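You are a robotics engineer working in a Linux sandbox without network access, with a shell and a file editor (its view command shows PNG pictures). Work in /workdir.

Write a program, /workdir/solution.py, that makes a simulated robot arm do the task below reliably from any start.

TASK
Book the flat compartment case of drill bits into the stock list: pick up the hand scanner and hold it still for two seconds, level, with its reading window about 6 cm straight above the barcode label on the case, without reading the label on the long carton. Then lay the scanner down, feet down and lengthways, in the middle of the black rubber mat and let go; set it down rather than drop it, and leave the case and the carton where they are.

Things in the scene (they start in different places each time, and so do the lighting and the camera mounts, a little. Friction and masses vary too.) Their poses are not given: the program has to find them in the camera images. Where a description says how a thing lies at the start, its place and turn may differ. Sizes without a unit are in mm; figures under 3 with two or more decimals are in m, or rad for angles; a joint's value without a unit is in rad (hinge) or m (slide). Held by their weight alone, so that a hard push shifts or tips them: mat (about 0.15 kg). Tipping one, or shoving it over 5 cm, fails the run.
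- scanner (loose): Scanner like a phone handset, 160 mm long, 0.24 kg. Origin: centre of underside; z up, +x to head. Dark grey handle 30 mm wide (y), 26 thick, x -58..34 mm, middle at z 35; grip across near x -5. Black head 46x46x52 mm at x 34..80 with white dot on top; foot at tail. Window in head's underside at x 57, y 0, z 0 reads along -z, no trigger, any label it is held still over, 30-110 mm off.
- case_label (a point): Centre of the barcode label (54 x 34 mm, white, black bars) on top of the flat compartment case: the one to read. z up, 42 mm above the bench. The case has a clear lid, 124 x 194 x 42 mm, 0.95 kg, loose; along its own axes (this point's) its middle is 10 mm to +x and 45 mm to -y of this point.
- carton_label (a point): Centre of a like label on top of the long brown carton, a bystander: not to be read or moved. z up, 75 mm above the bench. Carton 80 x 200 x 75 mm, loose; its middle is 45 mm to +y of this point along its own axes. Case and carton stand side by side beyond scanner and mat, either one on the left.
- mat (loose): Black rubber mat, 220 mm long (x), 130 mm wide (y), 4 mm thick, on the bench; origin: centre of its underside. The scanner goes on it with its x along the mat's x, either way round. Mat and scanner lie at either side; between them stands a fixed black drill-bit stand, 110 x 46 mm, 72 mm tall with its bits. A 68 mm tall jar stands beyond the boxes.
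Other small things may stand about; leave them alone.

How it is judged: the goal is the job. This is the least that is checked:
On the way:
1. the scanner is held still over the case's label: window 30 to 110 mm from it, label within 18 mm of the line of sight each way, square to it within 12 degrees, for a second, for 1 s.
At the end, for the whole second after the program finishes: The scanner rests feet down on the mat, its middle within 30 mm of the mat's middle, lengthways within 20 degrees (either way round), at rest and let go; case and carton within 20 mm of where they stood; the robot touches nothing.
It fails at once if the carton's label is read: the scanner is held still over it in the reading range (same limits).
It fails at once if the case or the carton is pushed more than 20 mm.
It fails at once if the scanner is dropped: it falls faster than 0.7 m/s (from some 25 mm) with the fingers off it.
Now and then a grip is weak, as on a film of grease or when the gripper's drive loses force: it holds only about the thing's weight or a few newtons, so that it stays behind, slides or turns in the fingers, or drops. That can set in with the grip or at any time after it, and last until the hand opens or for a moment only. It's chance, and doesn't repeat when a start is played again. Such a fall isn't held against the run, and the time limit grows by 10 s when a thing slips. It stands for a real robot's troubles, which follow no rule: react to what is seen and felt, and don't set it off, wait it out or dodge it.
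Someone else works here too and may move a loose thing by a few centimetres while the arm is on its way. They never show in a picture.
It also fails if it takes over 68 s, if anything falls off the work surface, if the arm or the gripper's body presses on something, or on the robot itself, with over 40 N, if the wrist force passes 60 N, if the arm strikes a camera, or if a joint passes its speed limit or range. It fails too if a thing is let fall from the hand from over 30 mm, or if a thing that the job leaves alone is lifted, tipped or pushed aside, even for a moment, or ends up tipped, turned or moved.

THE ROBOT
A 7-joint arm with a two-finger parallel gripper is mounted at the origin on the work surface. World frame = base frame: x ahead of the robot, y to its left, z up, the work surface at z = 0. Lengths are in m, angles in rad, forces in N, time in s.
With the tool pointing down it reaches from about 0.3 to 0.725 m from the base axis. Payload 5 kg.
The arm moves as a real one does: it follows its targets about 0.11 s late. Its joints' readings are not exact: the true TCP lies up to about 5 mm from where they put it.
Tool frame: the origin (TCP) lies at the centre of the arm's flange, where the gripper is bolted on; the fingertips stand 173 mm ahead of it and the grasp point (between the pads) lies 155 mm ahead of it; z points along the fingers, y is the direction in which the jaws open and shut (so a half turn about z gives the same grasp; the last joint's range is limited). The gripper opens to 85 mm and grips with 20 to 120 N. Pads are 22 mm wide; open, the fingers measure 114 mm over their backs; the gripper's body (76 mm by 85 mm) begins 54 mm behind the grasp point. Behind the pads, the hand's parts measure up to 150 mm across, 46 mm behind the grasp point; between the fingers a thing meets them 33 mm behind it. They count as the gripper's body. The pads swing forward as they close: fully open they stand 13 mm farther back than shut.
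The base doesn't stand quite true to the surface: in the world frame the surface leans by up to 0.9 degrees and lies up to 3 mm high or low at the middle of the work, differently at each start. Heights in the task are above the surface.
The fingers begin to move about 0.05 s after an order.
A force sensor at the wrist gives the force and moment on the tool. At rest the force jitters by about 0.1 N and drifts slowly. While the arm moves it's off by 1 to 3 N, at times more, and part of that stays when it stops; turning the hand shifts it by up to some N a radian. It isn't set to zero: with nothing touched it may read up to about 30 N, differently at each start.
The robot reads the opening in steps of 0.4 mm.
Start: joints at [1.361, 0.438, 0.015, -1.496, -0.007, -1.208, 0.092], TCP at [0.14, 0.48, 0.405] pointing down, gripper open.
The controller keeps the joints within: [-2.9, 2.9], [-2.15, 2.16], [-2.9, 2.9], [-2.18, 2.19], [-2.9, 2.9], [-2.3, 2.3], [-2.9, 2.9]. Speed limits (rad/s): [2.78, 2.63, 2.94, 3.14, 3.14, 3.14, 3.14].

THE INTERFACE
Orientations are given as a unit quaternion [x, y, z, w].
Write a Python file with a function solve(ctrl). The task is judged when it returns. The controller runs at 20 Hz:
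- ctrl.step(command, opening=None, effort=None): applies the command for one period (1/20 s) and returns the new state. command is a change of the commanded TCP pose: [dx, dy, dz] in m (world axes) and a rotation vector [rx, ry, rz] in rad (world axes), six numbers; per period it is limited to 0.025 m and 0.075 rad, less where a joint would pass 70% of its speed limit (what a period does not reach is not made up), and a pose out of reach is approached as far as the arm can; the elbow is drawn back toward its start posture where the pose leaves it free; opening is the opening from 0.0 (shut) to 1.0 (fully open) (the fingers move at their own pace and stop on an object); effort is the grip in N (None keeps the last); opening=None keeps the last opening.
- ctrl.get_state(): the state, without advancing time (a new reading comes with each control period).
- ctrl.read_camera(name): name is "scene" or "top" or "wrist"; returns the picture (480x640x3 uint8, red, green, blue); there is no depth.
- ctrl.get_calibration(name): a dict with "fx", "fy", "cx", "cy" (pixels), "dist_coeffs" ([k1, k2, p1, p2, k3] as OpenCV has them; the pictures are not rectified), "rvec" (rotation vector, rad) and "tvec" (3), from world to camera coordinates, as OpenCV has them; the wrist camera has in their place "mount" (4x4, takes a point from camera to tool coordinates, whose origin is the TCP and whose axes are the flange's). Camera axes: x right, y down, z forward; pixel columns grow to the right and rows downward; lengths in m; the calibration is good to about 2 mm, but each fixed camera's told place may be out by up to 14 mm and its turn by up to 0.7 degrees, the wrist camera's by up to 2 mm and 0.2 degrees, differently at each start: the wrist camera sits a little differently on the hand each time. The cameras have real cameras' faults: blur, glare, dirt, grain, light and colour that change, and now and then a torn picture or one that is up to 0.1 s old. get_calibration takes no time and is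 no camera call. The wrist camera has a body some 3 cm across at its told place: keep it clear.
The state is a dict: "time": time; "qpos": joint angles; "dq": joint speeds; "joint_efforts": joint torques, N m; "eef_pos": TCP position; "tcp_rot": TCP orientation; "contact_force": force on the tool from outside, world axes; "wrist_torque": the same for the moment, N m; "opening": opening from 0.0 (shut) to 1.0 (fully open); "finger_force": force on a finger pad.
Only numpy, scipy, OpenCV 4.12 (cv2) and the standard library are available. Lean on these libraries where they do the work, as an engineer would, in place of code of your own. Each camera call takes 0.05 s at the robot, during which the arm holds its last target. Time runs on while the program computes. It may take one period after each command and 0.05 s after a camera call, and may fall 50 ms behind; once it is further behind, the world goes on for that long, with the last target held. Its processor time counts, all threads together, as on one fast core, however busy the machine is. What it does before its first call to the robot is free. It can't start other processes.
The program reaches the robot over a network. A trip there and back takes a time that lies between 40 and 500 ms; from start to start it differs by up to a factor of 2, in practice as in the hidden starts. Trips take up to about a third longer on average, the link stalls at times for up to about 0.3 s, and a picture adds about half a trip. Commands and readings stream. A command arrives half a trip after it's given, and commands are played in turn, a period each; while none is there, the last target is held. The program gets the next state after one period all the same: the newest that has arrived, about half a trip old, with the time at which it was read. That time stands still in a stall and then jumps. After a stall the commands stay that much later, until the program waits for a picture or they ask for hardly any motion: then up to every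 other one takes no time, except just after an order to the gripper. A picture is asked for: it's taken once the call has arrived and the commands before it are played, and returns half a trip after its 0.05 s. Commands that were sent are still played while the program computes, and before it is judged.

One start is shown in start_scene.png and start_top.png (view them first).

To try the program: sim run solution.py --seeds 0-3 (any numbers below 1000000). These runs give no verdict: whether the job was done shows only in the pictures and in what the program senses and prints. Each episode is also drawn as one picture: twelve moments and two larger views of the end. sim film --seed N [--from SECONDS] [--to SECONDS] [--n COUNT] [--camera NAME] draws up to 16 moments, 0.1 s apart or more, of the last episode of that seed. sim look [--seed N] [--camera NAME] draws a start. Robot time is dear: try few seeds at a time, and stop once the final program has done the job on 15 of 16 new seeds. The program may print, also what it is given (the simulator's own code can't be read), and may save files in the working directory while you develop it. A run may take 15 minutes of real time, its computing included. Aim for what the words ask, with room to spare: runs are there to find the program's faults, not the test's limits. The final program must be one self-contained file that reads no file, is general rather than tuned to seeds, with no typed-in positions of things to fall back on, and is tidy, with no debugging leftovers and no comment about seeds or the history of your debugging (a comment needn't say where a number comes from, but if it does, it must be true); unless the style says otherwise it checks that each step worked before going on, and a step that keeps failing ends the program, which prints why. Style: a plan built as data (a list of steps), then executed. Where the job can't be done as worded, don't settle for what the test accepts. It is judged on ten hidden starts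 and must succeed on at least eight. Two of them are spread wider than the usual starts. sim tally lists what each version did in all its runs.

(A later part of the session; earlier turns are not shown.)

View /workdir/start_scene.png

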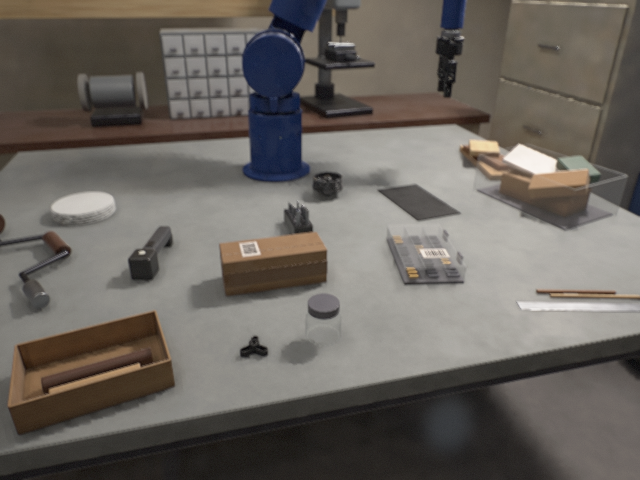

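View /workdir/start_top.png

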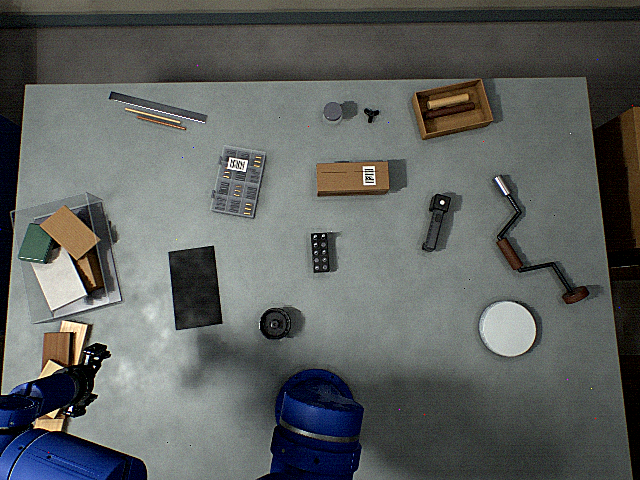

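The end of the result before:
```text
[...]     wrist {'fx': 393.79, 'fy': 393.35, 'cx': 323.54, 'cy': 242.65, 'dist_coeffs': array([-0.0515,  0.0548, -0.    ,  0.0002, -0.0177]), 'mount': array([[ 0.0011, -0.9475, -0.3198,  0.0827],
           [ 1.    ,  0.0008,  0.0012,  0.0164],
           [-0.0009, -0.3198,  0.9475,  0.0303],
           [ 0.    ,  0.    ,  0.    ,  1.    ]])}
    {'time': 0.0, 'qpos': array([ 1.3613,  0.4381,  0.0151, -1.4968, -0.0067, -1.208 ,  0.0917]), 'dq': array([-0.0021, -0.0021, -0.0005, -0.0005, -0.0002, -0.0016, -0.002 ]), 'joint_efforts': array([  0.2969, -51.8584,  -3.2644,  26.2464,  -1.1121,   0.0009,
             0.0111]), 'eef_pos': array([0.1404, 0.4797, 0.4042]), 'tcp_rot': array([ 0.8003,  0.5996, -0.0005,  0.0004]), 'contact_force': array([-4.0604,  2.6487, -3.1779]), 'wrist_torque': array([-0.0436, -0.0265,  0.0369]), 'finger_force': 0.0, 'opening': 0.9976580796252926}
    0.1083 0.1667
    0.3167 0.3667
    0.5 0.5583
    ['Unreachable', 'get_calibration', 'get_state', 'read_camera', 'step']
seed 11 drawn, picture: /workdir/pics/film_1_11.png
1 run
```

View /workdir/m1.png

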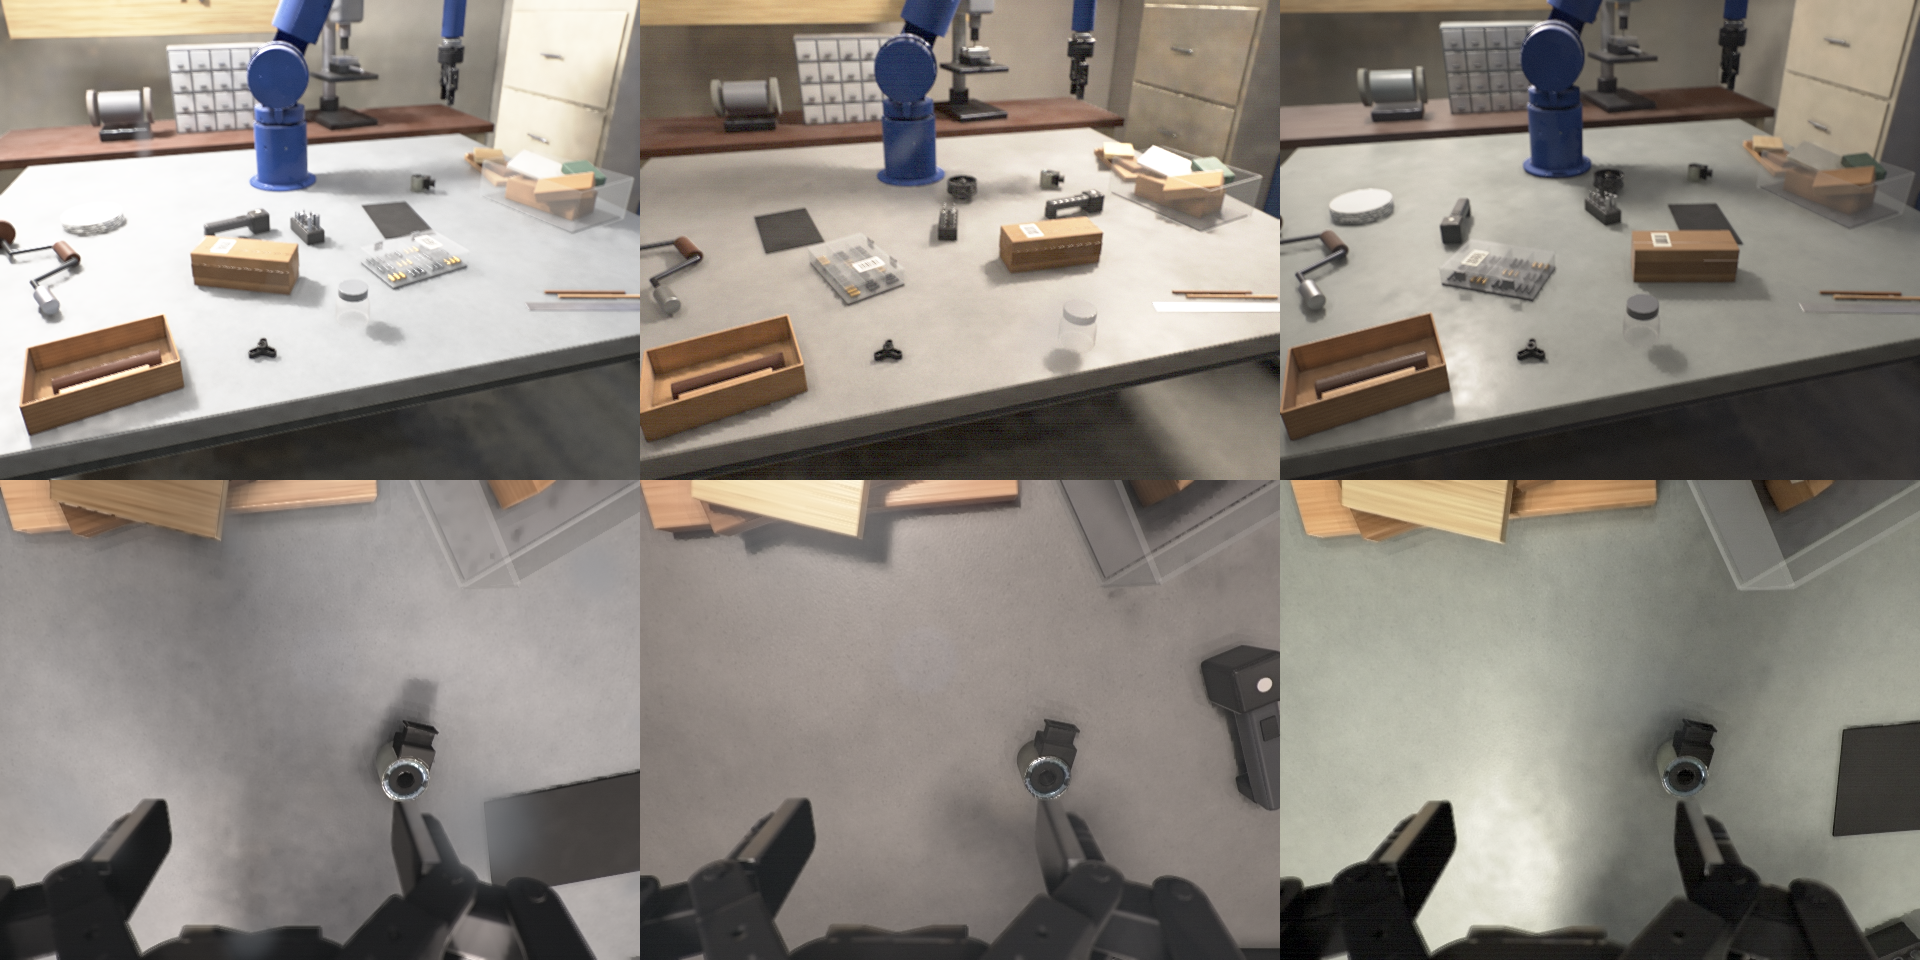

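```bash
cd /workdir; cat > p1.py <<'E'
import numpy as np, pickle, os
from scipy.spatial.transform import Rotation as Rot
def down(yaw,tilt=0): return Rot.from_euler('z',yaw)*Rot.from_euler('y',-tilt)*Rot.from_euler('x',np.pi)
def solve(ctrl):
    np.set_printoptions(precision=4,suppress=True,linewidth=200)
    s=ctrl.get_state(); rec=[]
    def move(p,R):
        s=ctrl.get_state(); p0=s['eef_pos']; R0=Rot.from_quat(s['tcp_rot'])
        d=np.array(p)-p0; w=(R*R0.inv()).as_rotvec()
        n=int(max(np.linalg.norm(d)/0.02,np.linalg.norm(w)/0.06,4)*1.57)+1
        u=np.diff((1-np.cos(np.linspace(0,np.pi,n+1)))/2)
        for k in u: ctrl.step(np.r_[d,w]*k)
        for k in range(6): ctrl.step(np.zeros(6))
        t0=ctrl.get_state()['time']
        im=ctrl.read_camera('wrist'); s=ctrl.get_state()
        print(round(t0,2),round(s['time'],2),s['eef_pos']-p,(Rot.from_quat(s['tcp_rot'])*R.inv()).as_rotvec(),s['qpos'],np.abs(s['dq']).max().round(3),s['contact_force'])
        rec.append((im,s))
    top=ctrl.read_camera('top')
    for az in (0.65,0,-0.65):
        move([0.45*np.cos(az),0.45*np.sin(az),0.62],down(az,0.2))
    move([0.45,-0.28,0.42],down(-0.3))
    move([0.58,-0.15,0.42],down(-0.3,0.1))
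    move([0.58,0.15,0.42],down(0.3,0.1))
    move([0.45,0.28,0.42],down(0.3))
    pickle.dump((ctrl.get_calibration('wrist'),rec,top,ctrl.get_calibration('top')),open('data/s%d.pkl'%len(os.listdir('data')),'wb'))
E
sim run p1.py --seeds 8-11; ls data
cat > v.py <<'E'
import pickle,cv2,numpy as np,sys
ims=[]
for f in sys.argv[1:]:
    c,rec,top,_=pickle.load(open(f,'rb')); ims+=[r[0] for r in rec]+[top]
cv2.imwrite('m1.png',np.vstack([np.hstack(ims[i:i+4]) for i in range(0,len(ims),4)])[...,::-1])
E
python3 v.py data/s0.pkl data/s1.pkl
```

View /workdir/m1.png

```text
seed 8: ran (12.71 s)
  peaks (forces smoothed over 0.04 s; joint_speed as a share of its limit): {'wrist_N': 1.76, 'joint_speed': 0.3}
  printed:
    1.94 2.12 [-0.001   0.0018  0.0007] [0.0047 0.0008 0.0055] [ 0.8778  0.2237 -0.1637 -1.1786  0.027  -1.54    0.069 ] 0.048 [-0.897   1.582   3.7607]
    3.57 3.97 [ 0.0027  0.0016 -0.0022] [-0.0022  0.0048  0.0015] [ 0.3059  0.267  -0.2812 -1.1461  0.0634 -1.5433  0.0445] 0.082 [-0.7953  3.3962  3.4829]
    5.43 5.61 [ 0.0016 -0.0018  0.0011] [-0.0026 -0.0013 -0.0005] [-0.3125  0.2824 -0.3401 -1.1256  0.0878 -1.5457  0.027 ] 0.086 [0.1437 3.7742 3.51  ]
    6.81 7.0 [-0.0031 -0.0016 -0.0005] [-0.0008  0.0029 -0.0046] [-0.4103  0.5293 -0.1147 -1.3233  0.0579 -1.2944 -0.2204] 0.061 [-0.2454  3.7321  4.4159]
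    8.05 8.22 [-0.0004  0.0003  0.0023] [-0.0023 -0.0053 -0.0015] [-0.1839  0.6146  0.0124 -1.1569 -0.0222 -1.2654  0.1334] 0.043 [-1.0644  2.6635  4.4565]
    9.72 9.93 [ 0.0008  0.0001 -0.0007] [-0.0001  0.0007  0.0018] [ 0.2177  0.578   0.1887 -1.2125 -0.1149 -1.2616  0.0995] 0.047 [-0.7196  2.6445  4.5937]
    10.98 11.38 [ 0.0001 -0.001  -0.0002] [-0.0007  0.0009 -0.0046] [ 0.5422  0.4618  0.1432 -1.4013 -0.0663 -1.2843  0.3945] 0.013 [-0.7757  1.8471  4.3166]
seed 9: ran (12.12 s)
  peaks (forces smoothed over 0.04 s; joint_speed as a share of its limit): {'wrist_N': 1.76, 'joint_speed': 0.3}
  printed:
    1.92 2.1 [-0.001   0.0019  0.001 ] [0.0055 0.0002 0.0055] [ 0.8781  0.2239 -0.1641 -1.1775  0.0273 -1.54    0.0691] 0.054 [-3.1318 -2.2568 -4.7339]
    3.55 3.71 [ 0.0027  0.0015 -0.0026] [-0.0026  0.0059  0.0014] [ 0.3063  0.2677 -0.2823 -1.1465  0.0637 -1.5433  0.044 ] 0.089 [-4.1883 -3.1368 -4.0652]
    5.16 5.33 [ 0.0015 -0.0018  0.0011] [-0.0026 -0.0015 -0.0004] [-0.3125  0.2822 -0.3402 -1.1257  0.088  -1.5456  0.0268] 0.087 [-4.1788 -2.8861 -4.0928]
    6.53 6.69 [-0.0032 -0.0017 -0.0005] [-0.001   0.0031 -0.0048] [-0.41    0.5295 -0.1155 -1.323   0.0581 -1.2946 -0.2205] 0.064 [-4.0824 -2.6054 -4.1529]
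    7.73 7.9 [-0.0003  0.0004  0.0022] [-0.0022 -0.0053 -0.0012] [-0.1835  0.6147  0.0121 -1.1568 -0.022  -1.2654  0.1332] 0.046 [-4.17   -2.4479 -4.2756]
    9.41 9.57 [ 0.0008  0.0003 -0.0007] [0.0004 0.0007 0.0021] [ 0.2174  0.578   0.1894 -1.2126 -0.1148 -1.2613  0.0995] 0.047 [-3.4808 -3.1757 -3.8923]
    10.62 10.78 [ 0.0003 -0.0008 -0.0014] [-0.0023  0.0026 -0.004 ] [ 0.5421  0.464   0.1439 -1.4014 -0.0672 -1.2845  0.3946] 0.022 [-3.6516 -3.2002 -4.3198]
seed 10: ran (12.71 s)
  peaks (forces smoothed over 0.04 s; joint_speed as a share of its limit): {'wrist_N': 2.6, 'joint_speed': 0.3}
  printed:
    1.94 2.23 [-0.0009  0.0021  0.001 ] [0.0053 0.0001 0.0061] [ 0.8786  0.2244 -0.1645 -1.177   0.0274 -1.5401  0.0686] 0.065 [2.1604 9.5572 5.0934]
    3.68 3.89 [ 0.0026  0.0012 -0.0025] [-0.0026  0.0057  0.0007] [ 0.305   0.2671 -0.2811 -1.1467  0.0631 -1.5434  0.0444] 0.071 [2.8637 9.9139 5.1969]
    5.35 5.75 [ 0.0021 -0.0021  0.0011] [-0.0027 -0.0013 -0.0003] [-0.3136  0.2836 -0.3391 -1.124   0.088  -1.546   0.0268] 0.071 [3.1599 9.3876 5.1711]
    6.94 7.15 [-0.0038 -0.0012 -0.0005] [-0.0005  0.0028 -0.0046] [-0.41    0.5278 -0.1151 -1.3258  0.0583 -1.2936 -0.2205] 0.058 [3.2861 9.56   4.3899]
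    8.18 8.4 [-0.0002  0.0003  0.0022] [-0.0022 -0.0055 -0.0014] [-0.1841  0.6147  0.0128 -1.1568 -0.0223 -1.2652  0.1335] 0.044 [2.7152 9.6385 5.5463]
    9.89 10.1 [ 0.0007  0.     -0.0006] [-0.0005  0.0009  0.0016] [ 0.2178  0.5778  0.1884 -1.2127 -0.115  -1.2618  0.0996] 0.047 [1.502  9.5562 5.1742]
    11.14 11.37 [ 0.0002 -0.0007 -0.0014] [-0.0019  0.0027 -0.0038] [ 0.5424  0.464   0.1437 -1.4014 -0.0667 -1.2843  0.3945] 0.017 [1.9716 9.3221 5.4001]
seed 11: ran (12.17 s)
  peaks (forces smoothed over 0.04 s; joint_speed as a share of its limit): {'wrist_N': 1.62, 'joint_speed': 0.3}
  printed:
    1.91 2.07 [-0.001   0.0019  0.0009] [0.0053 0.0004 0.0055] [ 0.8781  0.2237 -0.1641 -1.1779  0.0273 -1.54    0.069 ] 0.053 [-5.0172  2.7458 -3.3034]
    3.48 3.68 [ 0.0028  0.0014 -0.0024] [-0.0031  0.0054  0.0009] [ 0.3056  0.2675 -0.2814 -1.146   0.0628 -1.5433  0.0445] 0.059 [-5.2219  3.6784 -2.7917]
    5.14 5.45 [ 0.0014 -0.0016  0.0007] [-0.0016 -0.0009  0.0001] [-0.3122  0.2819 -0.3402 -1.1271  0.0884 -1.5456  0.0266] 0.085 [-4.6278  3.9449 -3.2964]
    6.65 6.79 [-0.0031 -0.0018 -0.0004] [-0.0011  0.0026 -0.0048] [-0.4099  0.5297 -0.1159 -1.3225  0.0584 -1.2945 -0.2208] 0.066 [-4.8281  3.2733 -3.7666]
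    7.83 7.99 [-0.0004  0.0004  0.0024] [-0.0023 -0.0056 -0.0013] [-0.1835  0.6143  0.012  -1.1569 -0.0219 -1.2653  0.1332] 0.044 [-4.8734  3.422  -3.1094]
    9.5 9.65 [ 0.0008  0.0003 -0.0007] [0.0003 0.0007 0.002 ] [ 0.2174  0.578   0.1893 -1.2126 -0.1149 -1.2614  0.0995] 0.046 [-4.1541  3.2263 -3.134 ]
    10.7 10.85 [ 0.0001 -0.0008 -0.0013] [-0.0024  0.0025 -0.0036] [ 0.5425  0.4635  0.1438 -1.4018 -0.0672 -1.2844  0.3946] 0.025 [-4.8074  2.526  -3.3181]
seed 8 drawn, picture: /workdir/pics/film_5_8.png
seed 9 drawn, picture: /workdir/pics/film_5_9.png
seed 10 drawn, picture: /workdir/pics/film_5_10.png
seed 11 drawn, picture: /workdir/pics/film_5_11.png
4 run
s0.pkl
s1.pkl
s2.pkl
s3.pkl
```

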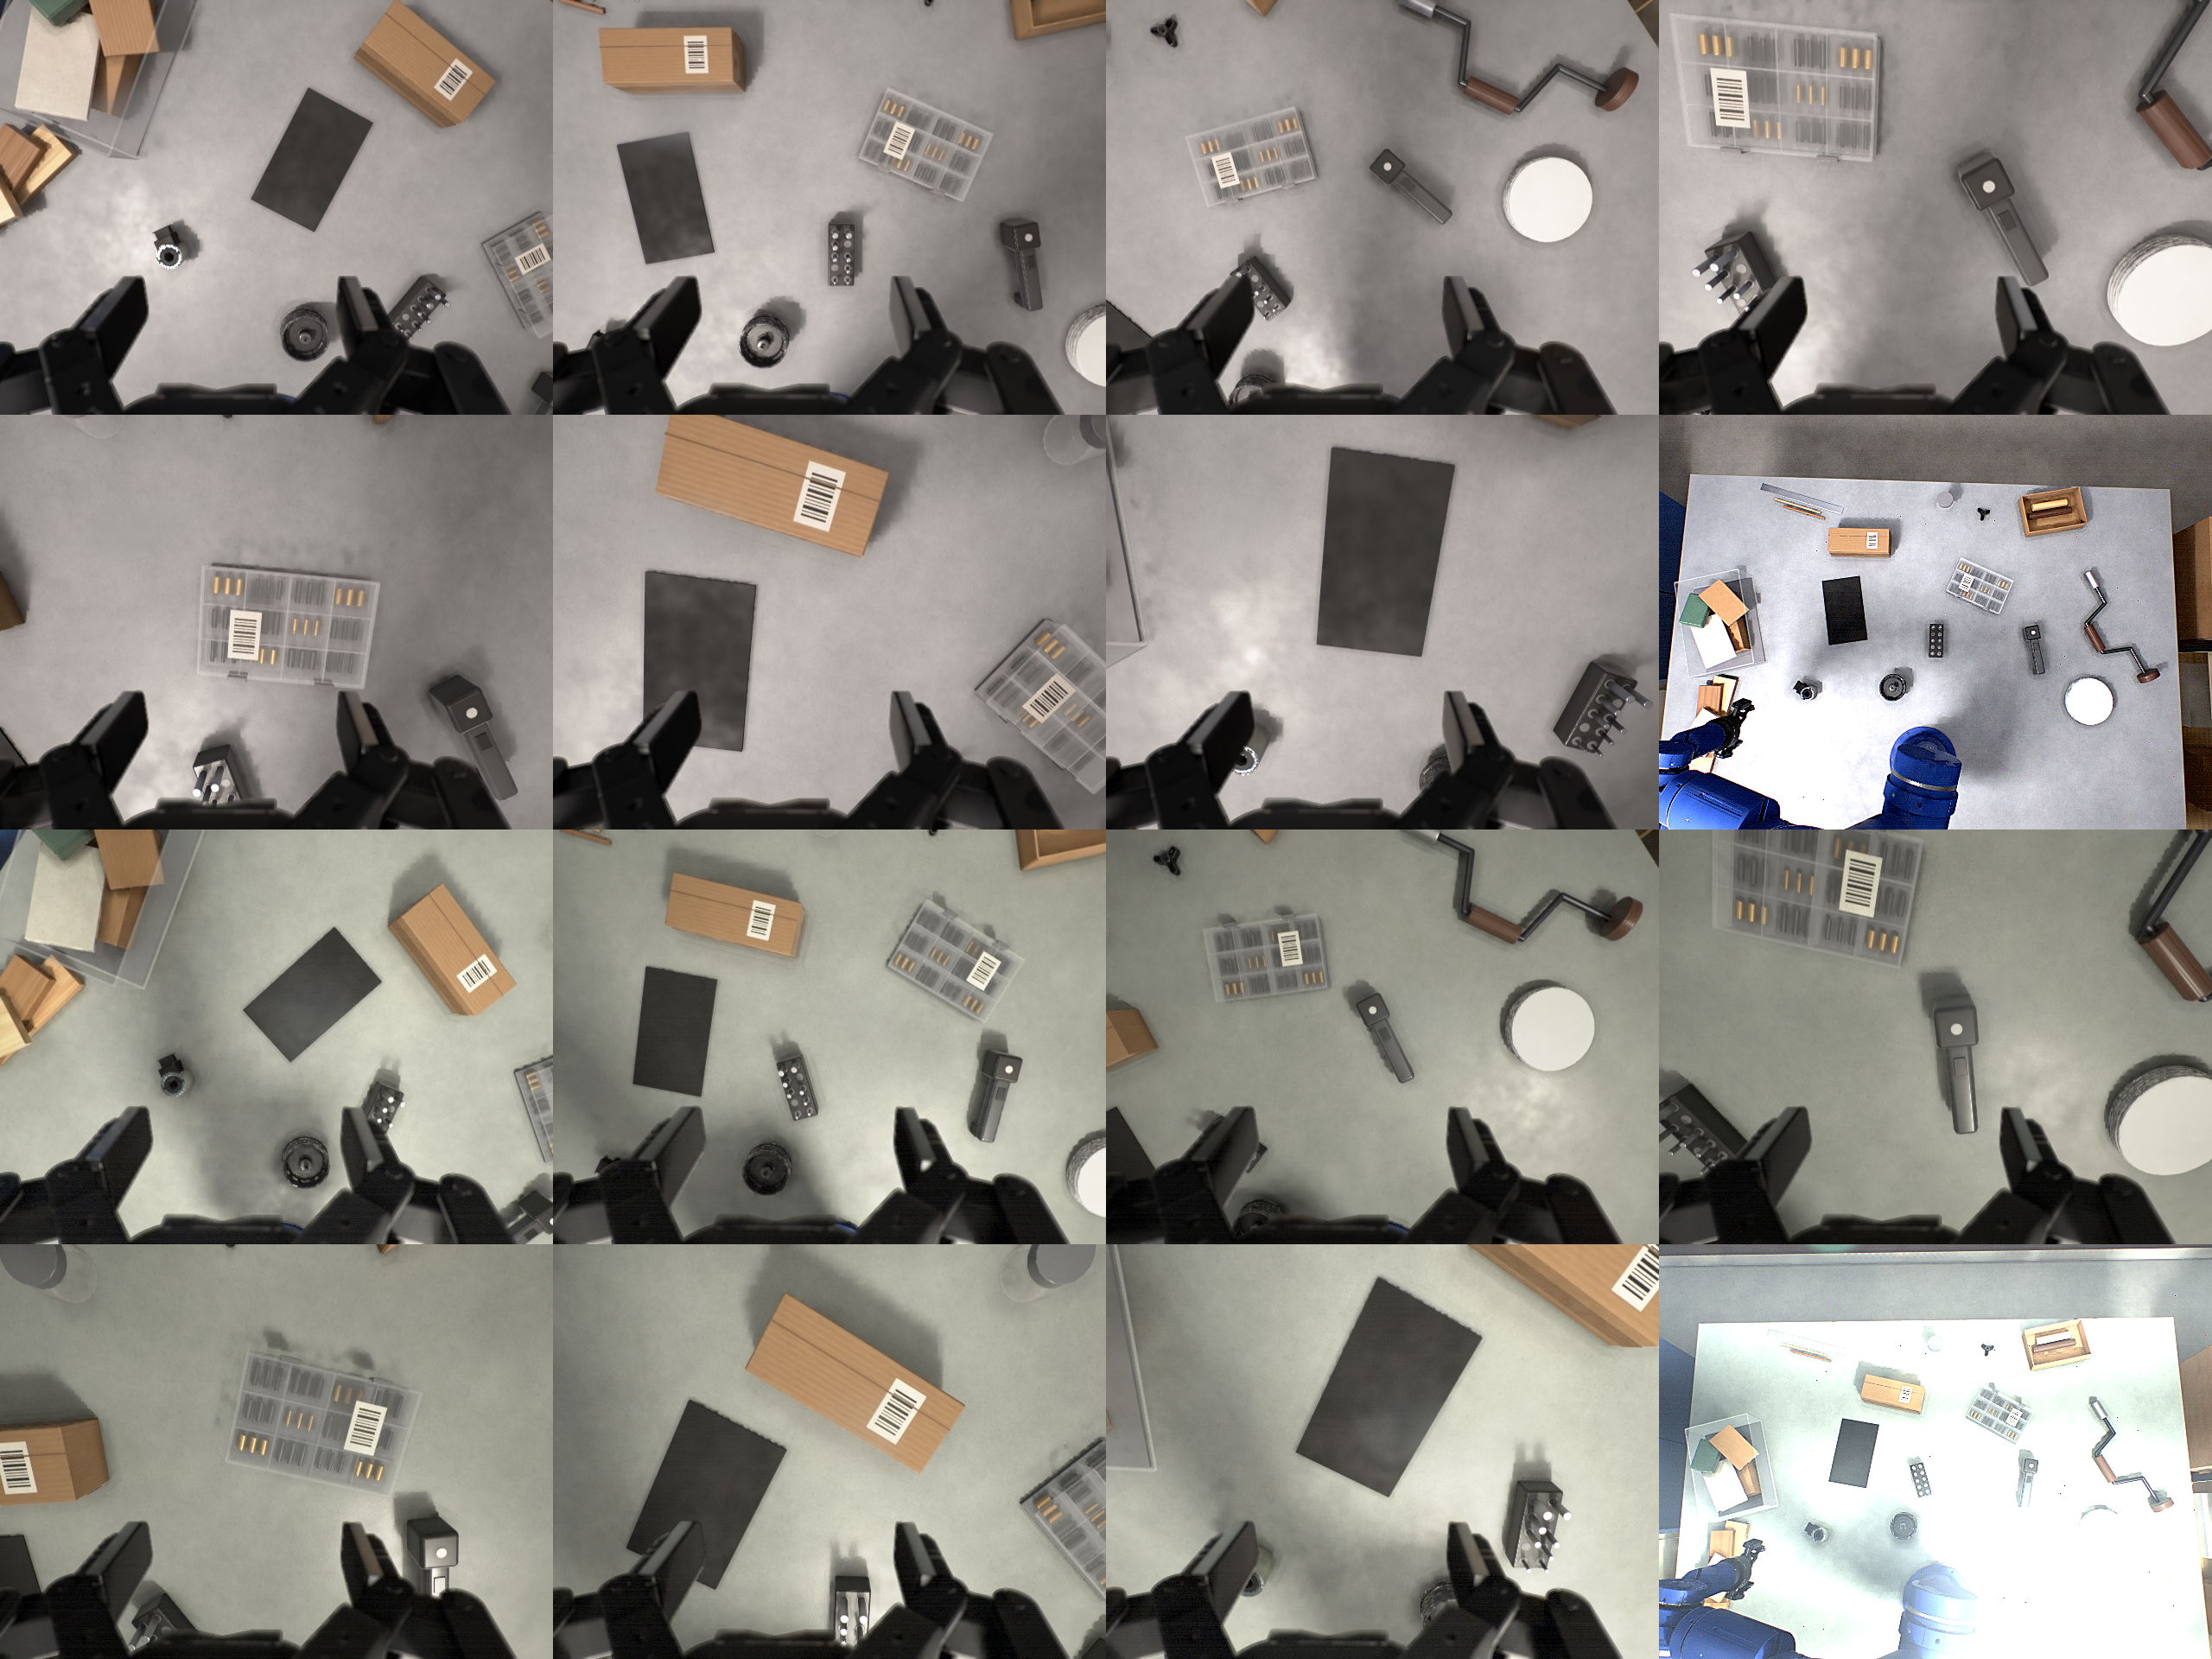

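```bash
cd /workdir; python3 v.py data/s2.pkl data/s3.pkl; python3 - <<'E'
import pickle,cv2,numpy as np
r=[pickle.load(open(f'data/s{i}.pkl','rb'))[1] for i in range(4)]
z=lambda im,x,y,w=100:cv2.resize(im[y-w:y+w,x-w:x+w],(700,700),interpolation=cv2.INTER_CUBIC)
cv2.imwrite('m2.png',np.vstack([np.hstack([z(r[0][3][0],400,250),z(r[1][3][0],345,270),z(r[0][4][0],530,380)]),np.hstack([z(r[0][1][0],420,170),z(r[0][4][0],300,250),z(r[0][1][0],150,100)])])[...,::-1])
E
```

View /workdir/m1.png

View /workdir/m2.png

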